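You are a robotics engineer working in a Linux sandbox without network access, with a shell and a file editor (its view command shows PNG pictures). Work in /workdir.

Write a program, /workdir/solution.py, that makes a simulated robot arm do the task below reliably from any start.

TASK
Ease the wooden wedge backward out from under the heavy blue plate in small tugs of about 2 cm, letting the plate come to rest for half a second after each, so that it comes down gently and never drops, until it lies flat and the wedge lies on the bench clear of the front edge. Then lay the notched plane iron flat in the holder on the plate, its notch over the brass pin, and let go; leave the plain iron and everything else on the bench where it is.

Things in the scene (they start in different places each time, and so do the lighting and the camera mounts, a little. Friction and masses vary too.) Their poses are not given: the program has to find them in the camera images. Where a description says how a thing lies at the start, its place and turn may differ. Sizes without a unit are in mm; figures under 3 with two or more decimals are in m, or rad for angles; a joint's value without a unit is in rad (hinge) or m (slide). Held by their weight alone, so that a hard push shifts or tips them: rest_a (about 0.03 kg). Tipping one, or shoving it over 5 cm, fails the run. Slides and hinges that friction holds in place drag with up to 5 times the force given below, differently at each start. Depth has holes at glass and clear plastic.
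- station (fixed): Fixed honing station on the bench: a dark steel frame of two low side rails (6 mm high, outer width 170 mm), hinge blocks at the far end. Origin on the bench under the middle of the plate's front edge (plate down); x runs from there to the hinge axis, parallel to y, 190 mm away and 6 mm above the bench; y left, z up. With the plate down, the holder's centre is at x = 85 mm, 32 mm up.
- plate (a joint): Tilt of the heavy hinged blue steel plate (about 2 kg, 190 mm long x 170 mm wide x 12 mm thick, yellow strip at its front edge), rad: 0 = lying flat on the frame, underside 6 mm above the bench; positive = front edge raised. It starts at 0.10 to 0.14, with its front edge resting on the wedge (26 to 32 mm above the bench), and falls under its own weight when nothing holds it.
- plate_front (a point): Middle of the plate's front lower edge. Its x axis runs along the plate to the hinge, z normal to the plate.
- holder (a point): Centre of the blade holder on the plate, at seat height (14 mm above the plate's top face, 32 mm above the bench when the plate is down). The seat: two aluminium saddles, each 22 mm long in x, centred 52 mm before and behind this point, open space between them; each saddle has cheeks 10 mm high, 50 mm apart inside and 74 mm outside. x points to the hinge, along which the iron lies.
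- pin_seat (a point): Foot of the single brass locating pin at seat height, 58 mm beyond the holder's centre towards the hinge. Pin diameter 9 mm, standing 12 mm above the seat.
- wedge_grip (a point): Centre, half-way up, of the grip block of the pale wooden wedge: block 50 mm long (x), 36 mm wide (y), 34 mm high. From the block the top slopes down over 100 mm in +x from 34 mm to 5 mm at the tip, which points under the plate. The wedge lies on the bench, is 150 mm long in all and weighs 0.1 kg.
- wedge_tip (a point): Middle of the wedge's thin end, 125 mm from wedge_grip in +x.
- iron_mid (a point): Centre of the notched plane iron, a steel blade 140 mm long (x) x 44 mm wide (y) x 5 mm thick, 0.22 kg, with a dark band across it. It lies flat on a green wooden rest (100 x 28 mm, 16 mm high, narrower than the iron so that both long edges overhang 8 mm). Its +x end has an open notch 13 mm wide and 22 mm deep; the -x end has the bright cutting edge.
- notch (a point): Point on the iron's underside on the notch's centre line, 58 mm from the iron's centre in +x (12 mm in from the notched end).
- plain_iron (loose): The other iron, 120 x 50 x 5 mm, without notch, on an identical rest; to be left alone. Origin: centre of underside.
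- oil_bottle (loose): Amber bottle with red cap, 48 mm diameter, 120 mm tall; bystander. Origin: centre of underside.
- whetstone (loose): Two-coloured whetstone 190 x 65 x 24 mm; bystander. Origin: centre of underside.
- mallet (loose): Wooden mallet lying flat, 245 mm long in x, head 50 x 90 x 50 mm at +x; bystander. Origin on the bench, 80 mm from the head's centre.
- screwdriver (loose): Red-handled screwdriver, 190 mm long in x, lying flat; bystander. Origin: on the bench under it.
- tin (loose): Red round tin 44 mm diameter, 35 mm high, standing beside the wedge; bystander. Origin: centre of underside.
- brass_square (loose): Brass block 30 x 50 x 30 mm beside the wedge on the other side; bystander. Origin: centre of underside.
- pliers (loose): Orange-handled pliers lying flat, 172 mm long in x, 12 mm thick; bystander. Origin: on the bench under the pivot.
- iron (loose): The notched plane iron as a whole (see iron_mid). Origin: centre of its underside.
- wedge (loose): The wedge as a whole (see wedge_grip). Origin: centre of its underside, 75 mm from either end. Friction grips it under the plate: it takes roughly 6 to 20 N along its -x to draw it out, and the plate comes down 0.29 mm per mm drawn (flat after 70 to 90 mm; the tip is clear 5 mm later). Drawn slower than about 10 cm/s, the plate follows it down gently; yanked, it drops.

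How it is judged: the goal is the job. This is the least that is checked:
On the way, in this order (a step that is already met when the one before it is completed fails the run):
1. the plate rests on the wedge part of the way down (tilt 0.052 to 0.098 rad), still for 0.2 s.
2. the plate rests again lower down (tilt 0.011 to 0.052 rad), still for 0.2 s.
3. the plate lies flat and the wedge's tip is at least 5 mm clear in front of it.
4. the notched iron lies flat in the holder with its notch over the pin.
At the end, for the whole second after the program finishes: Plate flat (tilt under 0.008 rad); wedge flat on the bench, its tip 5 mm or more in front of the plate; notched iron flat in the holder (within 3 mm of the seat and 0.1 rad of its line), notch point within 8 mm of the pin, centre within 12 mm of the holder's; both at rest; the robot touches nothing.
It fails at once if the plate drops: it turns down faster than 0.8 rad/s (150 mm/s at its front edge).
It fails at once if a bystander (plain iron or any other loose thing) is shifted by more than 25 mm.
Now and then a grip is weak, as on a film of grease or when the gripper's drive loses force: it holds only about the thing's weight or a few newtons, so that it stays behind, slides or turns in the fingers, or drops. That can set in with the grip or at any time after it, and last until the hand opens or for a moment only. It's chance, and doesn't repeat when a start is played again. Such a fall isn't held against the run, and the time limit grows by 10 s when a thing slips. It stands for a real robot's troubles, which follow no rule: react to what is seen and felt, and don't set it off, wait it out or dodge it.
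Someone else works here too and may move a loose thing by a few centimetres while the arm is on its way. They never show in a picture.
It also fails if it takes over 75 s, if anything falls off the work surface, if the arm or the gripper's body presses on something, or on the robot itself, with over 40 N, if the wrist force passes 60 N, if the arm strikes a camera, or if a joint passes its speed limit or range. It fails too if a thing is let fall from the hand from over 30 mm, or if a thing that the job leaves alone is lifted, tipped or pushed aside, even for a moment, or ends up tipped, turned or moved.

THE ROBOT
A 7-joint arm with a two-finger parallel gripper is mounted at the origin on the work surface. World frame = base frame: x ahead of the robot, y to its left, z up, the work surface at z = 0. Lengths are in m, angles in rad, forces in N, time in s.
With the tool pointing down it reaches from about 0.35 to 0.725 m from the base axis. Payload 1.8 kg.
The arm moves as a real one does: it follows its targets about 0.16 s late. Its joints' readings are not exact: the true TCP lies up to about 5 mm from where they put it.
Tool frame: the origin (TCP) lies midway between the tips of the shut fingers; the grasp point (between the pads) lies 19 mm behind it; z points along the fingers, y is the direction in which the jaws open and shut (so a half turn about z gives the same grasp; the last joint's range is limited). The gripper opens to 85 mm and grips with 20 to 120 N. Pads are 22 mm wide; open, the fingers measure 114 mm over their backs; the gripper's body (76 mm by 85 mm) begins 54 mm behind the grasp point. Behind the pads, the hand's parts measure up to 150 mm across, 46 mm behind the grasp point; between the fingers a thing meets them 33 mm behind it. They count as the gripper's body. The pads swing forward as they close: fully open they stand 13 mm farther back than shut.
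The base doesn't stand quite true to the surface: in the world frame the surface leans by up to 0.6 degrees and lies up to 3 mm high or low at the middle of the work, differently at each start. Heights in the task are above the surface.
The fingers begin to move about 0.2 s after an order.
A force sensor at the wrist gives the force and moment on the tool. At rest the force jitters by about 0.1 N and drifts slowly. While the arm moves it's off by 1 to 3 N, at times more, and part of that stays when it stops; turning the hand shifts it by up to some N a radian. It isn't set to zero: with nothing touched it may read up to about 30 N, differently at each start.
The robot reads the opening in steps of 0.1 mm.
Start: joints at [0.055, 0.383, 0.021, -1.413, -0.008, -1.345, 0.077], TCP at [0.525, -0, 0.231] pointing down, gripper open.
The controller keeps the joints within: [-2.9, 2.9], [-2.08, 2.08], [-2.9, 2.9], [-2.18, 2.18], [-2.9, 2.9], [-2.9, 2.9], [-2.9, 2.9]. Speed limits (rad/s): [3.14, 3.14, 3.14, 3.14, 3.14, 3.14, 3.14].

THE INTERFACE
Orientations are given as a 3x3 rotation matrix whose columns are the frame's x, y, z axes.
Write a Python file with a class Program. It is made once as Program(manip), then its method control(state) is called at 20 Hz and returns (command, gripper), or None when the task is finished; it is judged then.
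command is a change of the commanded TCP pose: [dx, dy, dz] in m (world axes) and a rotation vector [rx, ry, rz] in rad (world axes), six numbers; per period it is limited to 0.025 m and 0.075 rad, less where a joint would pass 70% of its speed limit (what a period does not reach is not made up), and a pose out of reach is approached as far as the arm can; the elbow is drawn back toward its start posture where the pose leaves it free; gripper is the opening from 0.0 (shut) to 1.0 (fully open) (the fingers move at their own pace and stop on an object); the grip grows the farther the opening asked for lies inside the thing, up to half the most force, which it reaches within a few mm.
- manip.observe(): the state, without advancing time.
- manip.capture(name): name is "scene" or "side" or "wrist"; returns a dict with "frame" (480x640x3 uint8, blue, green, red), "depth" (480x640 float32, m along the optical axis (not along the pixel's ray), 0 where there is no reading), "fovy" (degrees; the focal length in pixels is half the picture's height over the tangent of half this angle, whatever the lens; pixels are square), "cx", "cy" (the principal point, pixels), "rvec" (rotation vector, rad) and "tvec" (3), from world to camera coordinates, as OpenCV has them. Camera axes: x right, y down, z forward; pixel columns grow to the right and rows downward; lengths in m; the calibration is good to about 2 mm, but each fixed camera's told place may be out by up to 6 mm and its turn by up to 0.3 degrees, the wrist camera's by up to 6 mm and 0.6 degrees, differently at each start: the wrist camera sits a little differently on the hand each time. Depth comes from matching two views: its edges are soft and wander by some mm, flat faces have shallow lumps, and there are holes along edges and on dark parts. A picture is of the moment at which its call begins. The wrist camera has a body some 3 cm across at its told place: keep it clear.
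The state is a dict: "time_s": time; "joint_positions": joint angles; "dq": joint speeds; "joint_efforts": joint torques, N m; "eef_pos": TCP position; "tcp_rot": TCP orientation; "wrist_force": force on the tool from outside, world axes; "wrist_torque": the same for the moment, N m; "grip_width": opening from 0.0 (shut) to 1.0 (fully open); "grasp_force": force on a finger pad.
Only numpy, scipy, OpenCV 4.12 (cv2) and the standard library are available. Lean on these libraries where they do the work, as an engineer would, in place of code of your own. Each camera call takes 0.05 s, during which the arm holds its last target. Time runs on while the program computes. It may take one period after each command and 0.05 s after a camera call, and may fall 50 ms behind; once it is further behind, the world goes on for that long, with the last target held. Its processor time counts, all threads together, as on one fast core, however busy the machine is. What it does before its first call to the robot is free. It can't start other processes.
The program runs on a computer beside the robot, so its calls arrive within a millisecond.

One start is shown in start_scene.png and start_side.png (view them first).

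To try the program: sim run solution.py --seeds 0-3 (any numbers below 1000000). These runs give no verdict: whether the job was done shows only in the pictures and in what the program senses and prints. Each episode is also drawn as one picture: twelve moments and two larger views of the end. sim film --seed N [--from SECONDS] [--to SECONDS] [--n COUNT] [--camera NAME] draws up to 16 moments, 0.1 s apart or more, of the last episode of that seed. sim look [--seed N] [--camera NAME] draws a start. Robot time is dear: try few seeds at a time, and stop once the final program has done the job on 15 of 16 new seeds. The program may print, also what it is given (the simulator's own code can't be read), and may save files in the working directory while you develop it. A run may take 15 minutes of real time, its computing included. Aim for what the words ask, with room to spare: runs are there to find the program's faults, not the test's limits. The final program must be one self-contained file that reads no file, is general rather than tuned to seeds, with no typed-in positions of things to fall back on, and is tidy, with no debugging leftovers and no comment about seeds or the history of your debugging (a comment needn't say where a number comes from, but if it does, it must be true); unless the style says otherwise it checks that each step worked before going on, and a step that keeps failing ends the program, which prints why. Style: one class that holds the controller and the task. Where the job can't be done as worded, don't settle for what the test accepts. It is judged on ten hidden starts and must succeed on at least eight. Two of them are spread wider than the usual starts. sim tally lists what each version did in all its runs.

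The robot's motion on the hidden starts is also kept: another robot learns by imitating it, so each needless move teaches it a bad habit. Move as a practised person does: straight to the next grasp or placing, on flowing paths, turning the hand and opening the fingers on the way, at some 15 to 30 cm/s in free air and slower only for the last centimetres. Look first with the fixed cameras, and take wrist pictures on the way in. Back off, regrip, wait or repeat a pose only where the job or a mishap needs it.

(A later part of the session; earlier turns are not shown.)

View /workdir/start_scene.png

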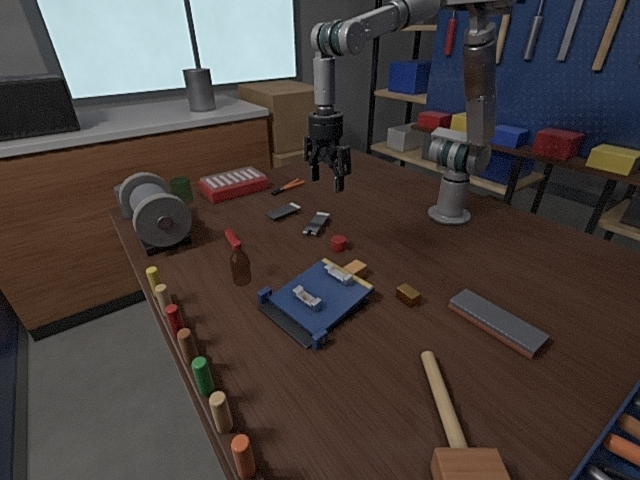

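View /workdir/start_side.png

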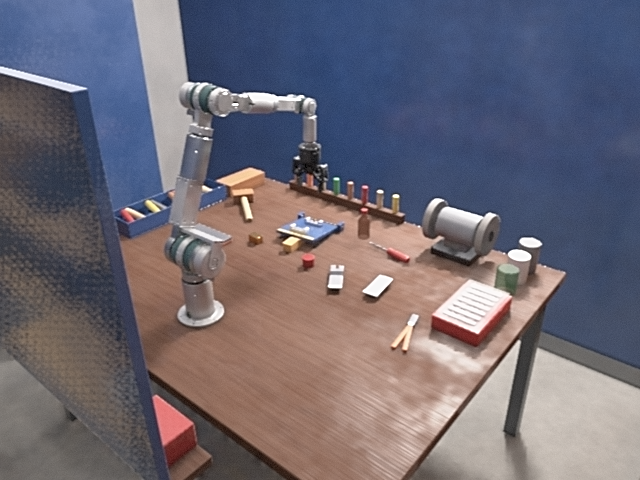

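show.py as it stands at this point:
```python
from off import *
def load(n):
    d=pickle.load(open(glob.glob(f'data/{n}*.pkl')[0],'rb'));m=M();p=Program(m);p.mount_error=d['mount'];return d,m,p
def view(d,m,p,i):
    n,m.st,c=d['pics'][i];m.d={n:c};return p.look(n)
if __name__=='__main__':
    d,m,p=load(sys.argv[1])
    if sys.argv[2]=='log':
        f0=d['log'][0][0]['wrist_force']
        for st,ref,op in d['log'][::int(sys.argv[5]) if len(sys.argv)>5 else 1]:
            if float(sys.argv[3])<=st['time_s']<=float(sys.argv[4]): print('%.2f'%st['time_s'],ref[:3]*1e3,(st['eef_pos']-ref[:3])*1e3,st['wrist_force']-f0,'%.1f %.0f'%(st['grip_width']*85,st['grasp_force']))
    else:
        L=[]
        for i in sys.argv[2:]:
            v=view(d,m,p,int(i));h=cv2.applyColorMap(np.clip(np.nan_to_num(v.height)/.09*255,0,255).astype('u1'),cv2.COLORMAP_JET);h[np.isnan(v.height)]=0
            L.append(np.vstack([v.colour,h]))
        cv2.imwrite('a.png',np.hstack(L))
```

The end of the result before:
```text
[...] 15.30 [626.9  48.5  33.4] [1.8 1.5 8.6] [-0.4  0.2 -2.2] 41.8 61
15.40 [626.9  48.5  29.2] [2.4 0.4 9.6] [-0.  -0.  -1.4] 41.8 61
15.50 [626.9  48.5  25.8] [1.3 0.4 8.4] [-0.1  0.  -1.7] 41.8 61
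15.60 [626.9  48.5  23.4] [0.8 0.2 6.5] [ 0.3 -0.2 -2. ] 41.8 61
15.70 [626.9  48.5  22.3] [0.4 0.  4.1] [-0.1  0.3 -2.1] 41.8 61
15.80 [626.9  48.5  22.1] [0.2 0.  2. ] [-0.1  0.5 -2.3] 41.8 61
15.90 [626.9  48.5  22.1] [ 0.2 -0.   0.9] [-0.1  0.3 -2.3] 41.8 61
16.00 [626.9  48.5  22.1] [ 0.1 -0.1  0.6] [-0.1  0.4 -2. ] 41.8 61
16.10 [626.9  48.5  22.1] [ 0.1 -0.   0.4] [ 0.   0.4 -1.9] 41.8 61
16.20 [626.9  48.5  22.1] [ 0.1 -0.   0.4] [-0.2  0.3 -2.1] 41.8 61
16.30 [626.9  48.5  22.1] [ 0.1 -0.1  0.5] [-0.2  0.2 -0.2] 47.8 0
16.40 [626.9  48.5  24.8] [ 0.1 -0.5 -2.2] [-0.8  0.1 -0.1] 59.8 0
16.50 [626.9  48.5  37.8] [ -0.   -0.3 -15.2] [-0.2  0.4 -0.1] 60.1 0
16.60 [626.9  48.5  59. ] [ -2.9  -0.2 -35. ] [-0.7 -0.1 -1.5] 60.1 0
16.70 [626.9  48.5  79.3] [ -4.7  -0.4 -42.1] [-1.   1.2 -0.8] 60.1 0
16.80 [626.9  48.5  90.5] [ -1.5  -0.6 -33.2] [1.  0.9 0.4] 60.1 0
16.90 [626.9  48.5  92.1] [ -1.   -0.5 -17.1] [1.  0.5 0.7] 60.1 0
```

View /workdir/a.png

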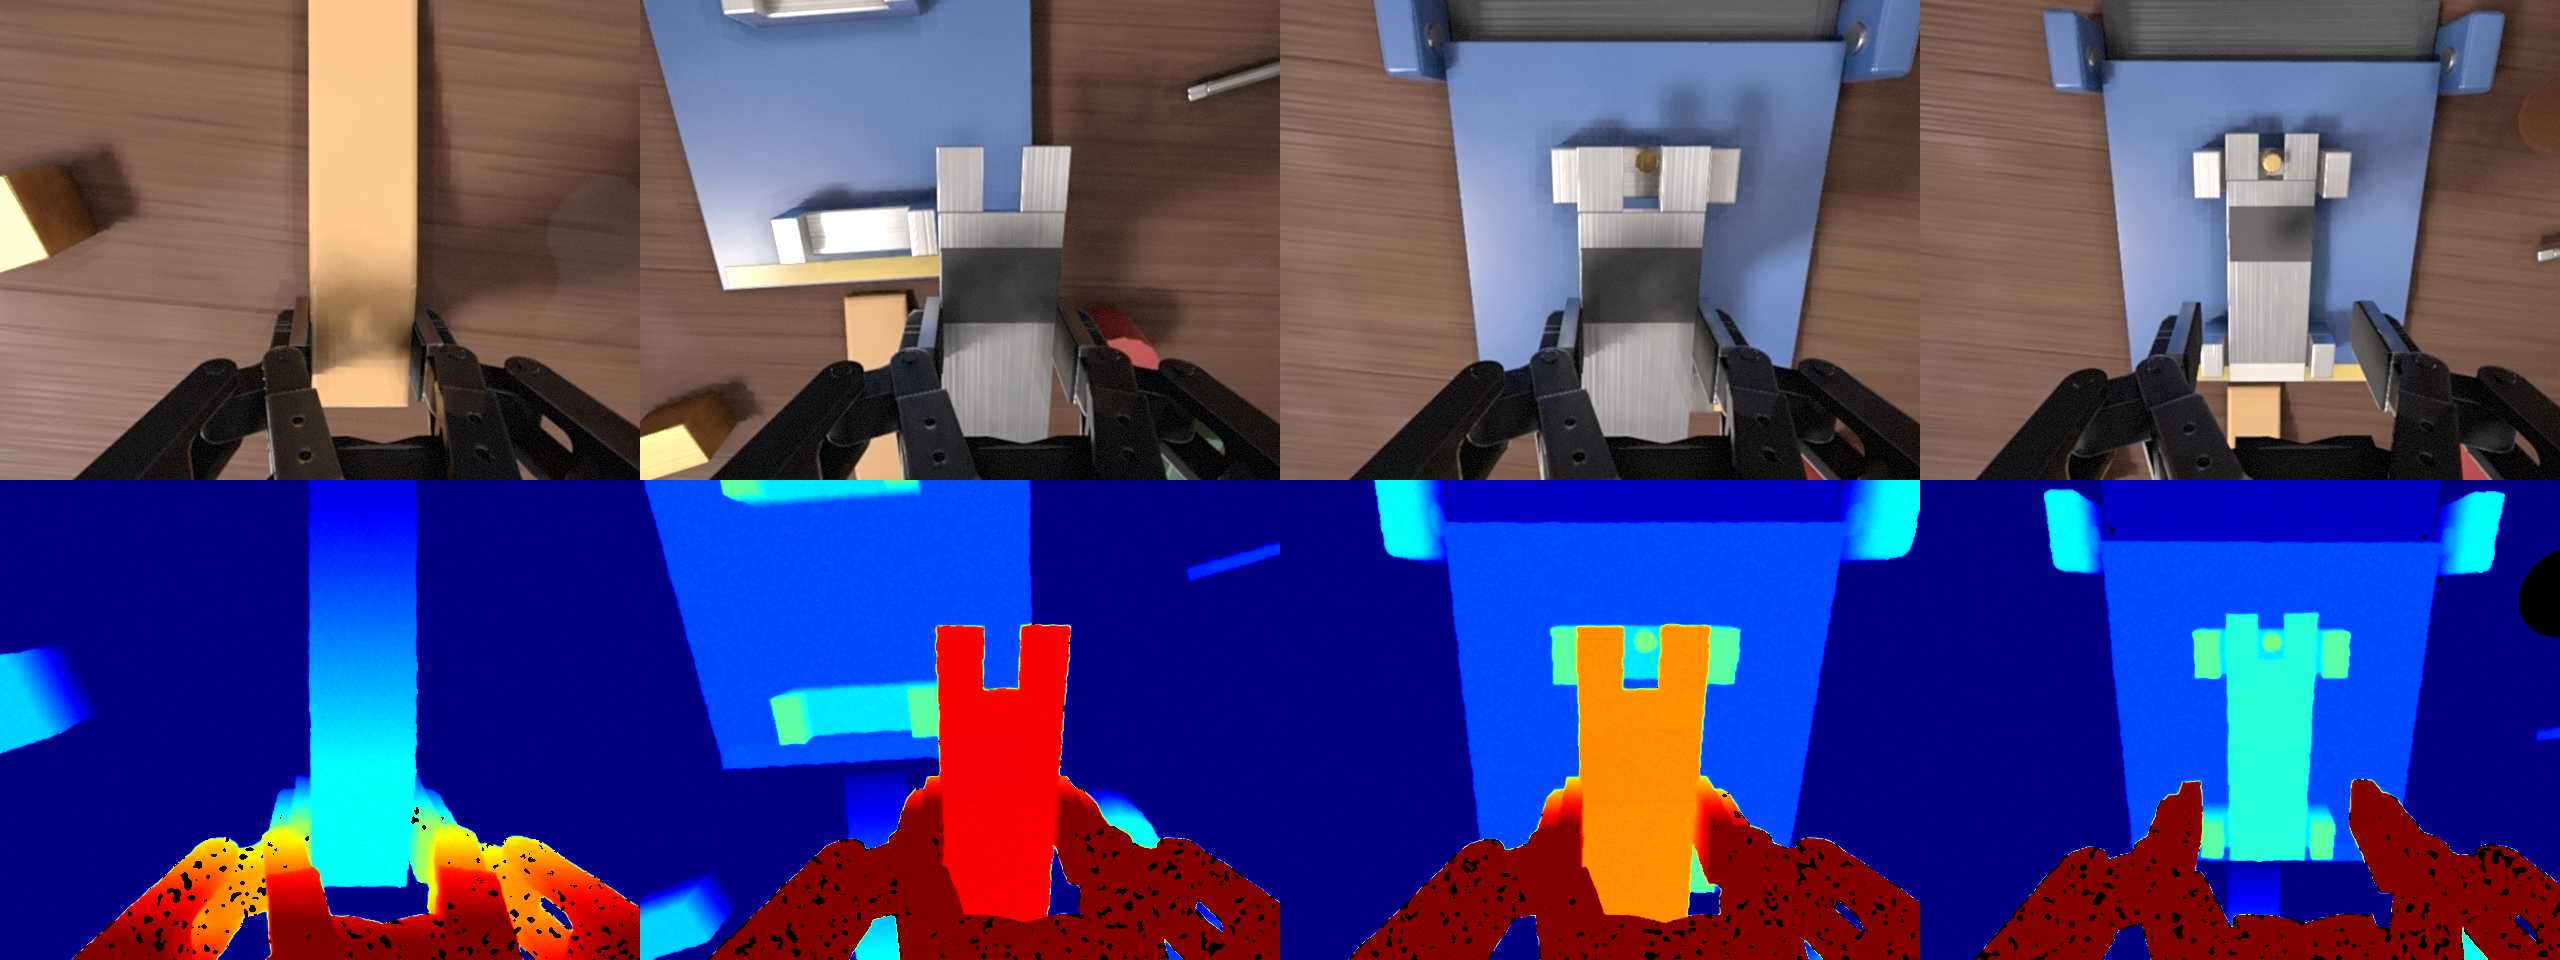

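```bash
cd /workdir; cat > l2.py <<'E'
from show import *
d,m,p=load(sys.argv[1]);f0=d['log'][0][0]['wrist_force'];t0=d['log'][0][0]['wrist_torque']
for st,ref,op in d['log'][::int(sys.argv[4])]:
    if float(sys.argv[2])<=st['time_s']<=float(sys.argv[3]):
        p.sense(st);R=frame(angles=(ref[3],0,0))[:3,:3]
        print('%.2f'%st['time_s'],'z %.1f'%(ref[2]*1e3),(st['eef_pos']-ref[:3])@R*1e3,(pose_of(p.hand)-ref)[3:]*57.3,(st['wrist_force']-f0)@R,((st['wrist_torque']-t0)@R*100).round(),'%.1f %.0f'%(st['grip_width']*85,st['grasp_force']))
E
python3 l2.py r53_5 2.4 10.3 3; python3 l2.py r53_5 16.3 18.4 1
```

```text
2.45 z 5.9 [-0.1  0.1  0.4] [ 0.  0. -0.] [1.  0.3 0.1] [-6.  3. -2.] 52.0 0
2.60 z 5.9 [-0.6  0.3  0. ] [0.  0.1 0. ] [ 1.   0.4 -0.1] [-6.  5. -1.] 46.1 0
2.75 z 5.9 [-1.1  0.   0.2] [-0.   0.1 -0. ] [1.  0.1 1.4] [-13.   4.  -1.] 34.8 63
2.90 z 5.9 [1.6 0.  0.1] [-0.   0.1 -0. ] [1.1 0.3 3.4] [-11.   7.  -2.] 34.8 64
3.05 z 6.0 [8.5 0.  0. ] [-0. -0.  0.] [1.5 1.  3.1] [-11.   9.  -0.] 34.8 64
3.20 z 6.1 [13.5 -0.3 -0.1] [-0.  -0.4 -0.1] [4.2 0.1 6.2] [13. 15. -3.] 34.8 64
3.35 z 6.2 [ 9.6 -0.4 -0. ] [-0.3 -0.3 -0.2] [ 2.5 -0.   6.6] [10. 13. -4.] 34.8 64
3.50 z 6.2 [ 5.8 -0.3  0. ] [-0.4 -0.3 -0.2] [3.3 0.4 6.7] [13. 11. -4.] 34.8 64
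3.65 z 6.2 [ 4.6 -0.4  0. ] [-0.4 -0.3 -0.1] [3.4 0.9 7.1] [18. 13. -1.] 34.8 64
3.85 z 6.2 [ 4.  -0.6  0. ] [-0.4 -0.3 -0.1] [3.4 0.8 5.7] [15. 15. -1.] 34.8 64
4.00 z 6.2 [ 3.5 -0.6  0.1] [-0.4 -0.3 -0.1] [3.  0.6 4.3] [ 9. 16. -1.] 34.8 64
4.15 z 6.2 [ 3.  -0.7  0.1] [-0.3 -0.3 -0.1] [3.3 0.3 5.4] [12. 10. -2.] 34.8 64
4.30 z 6.2 [ 5.5 -0.8  0. ] [-0.3 -0.3 -0.1] [3.7 0.2 4.6] [ 7.  7. -5.] 34.8 64
4.45 z 6.3 [10.  -0.8 -0.1] [-0.2 -0.2 -0.1] [ 3.1 -0.   6.2] [ 5. -4. -3.] 34.8 64
4.60 z 6.4 [11.9 -0.1 -0.1] [-0.1 -0.2 -0.1] [ 3.6 -0.6  6.2] [ 3. -5. -4.] 34.8 64
4.75 z 6.5 [ 7.8  0.3 -0.1] [-0.1 -0.1 -0.1] [3.4 0.1 5.9] [ 4. -5. -2.] 34.8 64
4.90 z 6.5 [ 3.8  0.4 -0. ] [-0.1 -0.1 -0.1] [3.  0.2 5.7] [ 4. -6. -1.] 34.8 64
5.05 z 6.5 [ 2.7  0.3 -0. ] [-0.1 -0.1 -0. ] [3.1 0.7 5.9] [ 5. -6. -1.] 34.8 64
5.25 z 6.5 [ 2.  0. -0.] [ 0.1 -0.1 -0. ] [3.  1.2 5.4] [ 5. -2.  1.] 34.8 64
5.40 z 6.5 [ 1.7 -0.1  0. ] [ 0.2 -0.1 -0. ] [2.8 0.7 4.4] [ 2. -1. -1.] 34.8 64
5.55 z 6.5 [ 1.2 -0.3  0. ] [ 0.3 -0.1 -0. ] [3.1 0.5 4.9] [ 4. -6. -0.] 34.8 64
5.70 z 6.5 [ 3.5 -0.3 -0. ] [ 0.3 -0.1 -0. ] [3.1 0.6 4.9] [ 5. -9.  1.] 34.8 64
5.85 z 6.6 [ 7.7 -0.1 -0.1] [ 0.1  0.1 -0. ] [ 2.9 -0.   3.1] [-18. -20.  -2.] 34.8 64
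6.00 z 6.7 [ 9.1  0.7 -0.1] [-0.2  0.1  0. ] [1.7 0.1 2.9] [-23. -19.  -1.] 34.8 63
6.15 z 6.7 [ 4.7  0.6 -0.1] [0.  0.1 0. ] [2.5 0.3 1.6] [-23. -14.  -1.] 34.8 63
6.30 z 6.7 [ 0.7  0.3 -0. ] [0.2 0.1 0. ] [2.1 0.1 0.8] [-22. -11.  -1.] 34.8 63
6.45 z 6.7 [-0.1  0.4 -0. ] [0.2 0.  0.1] [2.2 0.5 0.6] [-17. -10.   6.] 34.8 63
6.65 z 6.7 [-0.4  0.4  0. ] [0.  0.  0.1] [2.1 1.3 0.9] [-4. -6. 10.] 34.8 63
6.80 z 6.7 [-0.8  0.2  0. ] [-0.1  0.1  0.1] [ 1.7  1.6 -0.3] [-0. -1. 10.] 34.8 63
6.95 z 6.7 [-0.9  0.1  0. ] [-0.1  0.1  0.1] [ 1.8  1.1 -1.6] [-6. -1.  7.] 34.8 63
7.10 z 6.8 [1.6 0.1 0. ] [-0.1  0.1  0. ] [ 1.6  0.7 -2.4] [-11.   2.   2.] 34.8 63
7.25 z 6.9 [ 7.4 -0.1 -0.1] [-0.  0. -0.] [ 1.8  0.2 -2.2] [-11.   2.  -1.] 34.8 63
7.40 z 7.0 [ 8.8  0.5 -0.1] [-0.2  0.  -0. ] [ 1.3 -0.1 -2.4] [-12.   5.  -2.] 34.8 63
7.55 z 7.0 [4.7 0.3 0.1] [-0.1  0.1 -0. ] [ 0.9  0.1 -2.6] [-9. 13. -0.] 34.8 63
7.70 z 7.0 [0.5 0.2 0.3] [-0.   0.1  0. ] [ 1.2  0.  -2.4] [-14.  16.  -0.] 34.8 63
7.85 z 7.0 [-0.2  0.2  0.3] [-0.   0.1  0. ] [ 1.5  0.4 -2.6] [-12.  17.  -2.] 34.8 63
8.05 z 7.0 [-0.6  0.1  0.3] [0.  0.1 0.1] [ 1.6  0.5 -2.6] [-14.  18.  -0.] 34.8 63
8.20 z 7.0 [-1.  -0.1  0.3] [0.1 0.1 0.1] [ 1.8  0.4 -2.7] [-14.  19.  -1.] 34.8 63
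8.35 z 7.0 [-1.1 -0.2  0.4] [0.2 0.1 0. ] [ 0.7  0.6 -2.4] [-6. 30.  6.] 34.8 63
8.50 z 7.0 [ 1.4 -0.1  0.3] [0.1 0.1 0. ] [ 0.3  0.7 -2.3] [-0. 42.  8.] 34.7 63
8.65 z 7.1 [7.6 0.2 0. ] [-0.1 -0.   0. ] [ 1.5  0.4 -2.8] [-7. 25. -1.] 34.7 63
8.80 z 7.2 [9.5 0.5 0.4] [ 0.  -0.1 -0. ] [ 1.2  0.1 -1.1] [-5.  4. -1.] 34.8 63
8.95 z 7.3 [5.2 0.1 0.5] [ 0. -0. -0.] [ 0.7  0.5 -1.3] [-5.  7. -1.] 34.8 63
9.10 z 7.3 [ 1.1 -0.2  0.4] [-0. -0. -0.] [ 0.8  0.2 -1. ] [-6.  7. -2.] 34.8 63
9.25 z 7.3 [-0.2 -0.6  0.4] [-0.1 -0.  -0. ] [ 1.3  0.2 -0.8] [-7.  7. -0.] 34.8 63
9.45 z 7.3 [-0.4 -0.7  0.3] [-0.1 -0.  -0. ] [ 1.   0.4 -0.9] [-7.  6. -1.] 34.8 63
9.60 z 7.3 [-0.5 -0.7  0.4] [-0.1 -0.  -0. ] [ 1.1  0.4 -0.8] [-5.  6. -0.] 34.8 63
9.75 z 7.3 [-0.3 -0.3  0.4] [-0.1 -0.  -0. ] [ 1.1  0.3 -0.7] [-6.  6. -1.] 34.8 63
10.00 z 7.3 [-0.1 -0.   0.4] [-0. -0. -0.] [ 1.   0.4 -1. ] [-5.  6. -1.] 34.8 63
10.15 z 7.6 [-0.  -0.1  0.1] [ 0. -0. -0.] [1.1 0.2 0.2] [-7.  4. -1.] 47.9 0
10.30 z 22.4 [ -0.1  -0.1 -14.6] [ 0. -0. -0.] [ 1.1 -0.1 -0.3] [-7.  4. -1.] 52.0 0
16.30 z 63.7 [-17.5  -6.7   1.7] [-1.1 -0.   0. ] [ 1.3  0.7 -2.1] [-8.  4. -2.] 41.9 61
16.35 z 61.1 [-15.9  -7.7   4.3] [-1.  -0.  -0.1] [ 0.4 -0.1 -1.8] [-11.   2.  -1.] 41.9 61
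16.40 z 56.1 [-13.6  -7.    8.9] [-1.  -0.1  0.1] [ 1.4  0.7 -1.8] [-4.  1. -1.] 41.9 61
16.45 z 49.8 [-11.3  -6.5  14.4] [-0.8 -0.   0.1] [ 1.2  0.5 -1.9] [-6.  3. -1.] 41.9 61
16.50 z 43.9 [-8.7 -5.6 18.6] [-0.6 -0.  -0. ] [ 1.1 -0.3 -1.5] [-10.  -4.  -1.] 41.9 61
16.55 z 40.0 [-6.4 -3.6 19.1] [-0.4  0.   0.1] [ 0.5  0.3 -1.9] [-5.  4. -1.] 41.9 61
16.60 z 38.5 [-3.9 -1.3 15.6] [-0.2  0.   0.1] [ 1.   0.2 -2.6] [-6.  0. -1.] 41.9 61
16.65 z 38.5 [-1.2  1.1 10.7] [ 0.  -0.   0.2] [ 0.7  0.2 -2.3] [-6.  3. -1.] 41.9 61
16.75 z 38.5 [2.2 2.5 4. ] [ 0.2 -0.1  0.2] [ 1.3  1.3 -2.4] [-2. -2. -2.] 41.9 61
16.80 z 38.6 [2.6 0.6 2.7] [ 0.3 -0.1  0. ] [ 1.1  0.2 -2.4] [-6.  2. -1.] 41.9 61
16.85 z 38.7 [ 2.7 -0.8  2.1] [ 0.3 -0.1 -0.1] [ 1.1 -0.1 -2.6] [-9.  3. -1.] 41.9 61
16.90 z 38.7 [ 2.6 -1.6  1.9] [ 0.2 -0.2 -0.1] [ 1.6  0.  -2.2] [-6. -1. -1.] 41.9 61
16.95 z 38.5 [ 1.7 -2.4  1.8] [ 0.1 -0.1 -0.2] [ 0.8 -0.  -1.4] [-9.  2. -1.] 41.9 61
17.00 z 38.1 [ 0.9 -2.3  1.7] [-0.  -0.1 -0.1] [ 1.   0.3 -1.8] [-6.  3. -2.] 41.9 61
17.05 z 37.4 [ 0.2 -2.1  1.9] [-0.2 -0.1 -0. ] [ 1.   0.5 -2.2] [-3.  2. -1.] 41.9 61
17.10 z 36.4 [-0.3 -2.5  2.8] [-0.2 -0.  -0.1] [ 1.   0.3 -2.2] [-8.  4. -1.] 41.9 61
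17.15 z 35.0 [-0.4 -2.4  3.9] [-0.2 -0.  -0.1] [ 1.4  0.2 -2.1] [-6.  3. -0.] 41.9 61
17.20 z 33.4 [-0.4 -2.2  5.2] [-0.2 -0.1 -0.1] [ 1.1  0.5 -2.1] [-5.  2. -1.] 41.9 61
17.25 z 31.5 [-0.4 -2.1  6.3] [-0.2 -0.1 -0.1] [ 0.9  0.2 -2.2] [-8.  2. -1.] 41.9 61
17.30 z 29.5 [-0.3 -1.6  7.1] [-0.1 -0.1 -0.1] [ 1.   0.  -2.1] [-6.  3. -0.] 41.9 61
17.35 z 27.4 [-0.1 -0.9  7.7] [-0.1 -0.1 -0. ] [ 0.8  0.1 -2.7] [-5.  2. -1.] 41.9 61
17.40 z 25.3 [ 0.1 -0.5  8.1] [-0. -0. -0.] [ 0.7 -0.1 -2.4] [-5.  4. -1.] 41.9 61
17.45 z 23.3 [ 0.2 -0.1  8.3] [ 0. -0. -0.] [ 1.   0.4 -1.5] [-5.  2. -1.] 41.9 61
17.50 z 21.5 [0.4 0.4 8.1] [ 0. -0. -0.] [ 1.3  0.3 -2.3] [-5.  3. -2.] 41.9 61
17.55 z 19.9 [0.5 0.8 7.6] [ 0.1 -0.  -0. ] [ 1.4  0.4 -2.7] [-5.  3. -1.] 41.9 61
17.60 z 18.5 [0.7 1.1 7. ] [ 0.1 -0.  -0. ] [ 0.8  0.4 -1.9] [-5.  2. -1.] 41.9 61
17.65 z 17.5 [0.8 1.5 6. ] [0.2 0.  0. ] [ 0.6  0.3 -2.2] [-6.  2. -2.] 41.9 61
17.70 z 16.8 [0.9 1.8 5. ] [0.2 0.  0. ] [ 1.6  0.6 -2.5] [-5.  3. -1.] 41.9 61
17.75 z 16.4 [1.  2.  3.9] [0.2 0.  0. ] [ 1.   0.5 -1.9] [-6.  3. -1.] 41.9 61
17.80 z 16.2 [1.2 2.2 2.8] [ 0.1 -0.   0.1] [ 1.3  0.6 -2.3] [-3. -0. -1.] 41.9 61
17.85 z 16.2 [0.8 1.7 1.8] [0.1 0.  0. ] [ 1.3  0.2 -2.1] [-4.  3. -1.] 41.9 61
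17.90 z 16.2 [0.5 0.9 1.2] [ 0.1  0.  -0. ] [ 1.4  0.3 -2.2] [-7.  3. -2.] 41.9 61
17.95 z 16.2 [0.3 0.4 0.9] [ 0.  0. -0.] [ 1.   0.3 -2.3] [-6.  2. -0.] 41.9 61
18.00 z 16.2 [0.2 0.2 0.7] [-0. -0. -0.] [ 0.9  0.6 -1.2] [-2.  2. -1.] 41.9 61
18.05 z 16.2 [0.1 0.1 0.6] [-0. -0. -0.] [ 1.2  0.4 -0.9] [-2.  0.  0.] 41.9 61
18.10 z 16.2 [0.1 0.  0.6] [-0. -0. -0.] [ 1.2  0.4 -0.6] [-2.  0. -1.] 41.9 61
18.15 z 16.2 [0.1 0.  0.6] [-0. -0. -0.] [ 1.2  0.4 -0.5] [-2. -1. -2.] 41.9 61
18.20 z 16.2 [0.1 0.  0.6] [-0. -0. -0.] [1.3 0.3 0. ] [-2. -2. -1.] 41.9 61
18.25 z 16.2 [0.1 0.  0.6] [-0. -0. -0.] [1.4 0.2 0.6] [-1. -4. -2.] 41.9 61
18.30 z 16.2 [0.  0.  0.6] [-0. -0. -0.] [1.6 0.3 0.8] [-1. -6. -1.] 41.9 61
18.35 z 16.2 [-0.6  0.2  0.2] [-0.   0.1  0. ] [ 1.1  0.4 -0.1] [-5.  4. -1.] 47.8 0
18.40 z 16.6 [-0.9 -0.1 -0.1] [ 0.   0.1 -0. ] [ 1.2 -0.1  0.1] [-6.  4. -2.] 55.0 0
```

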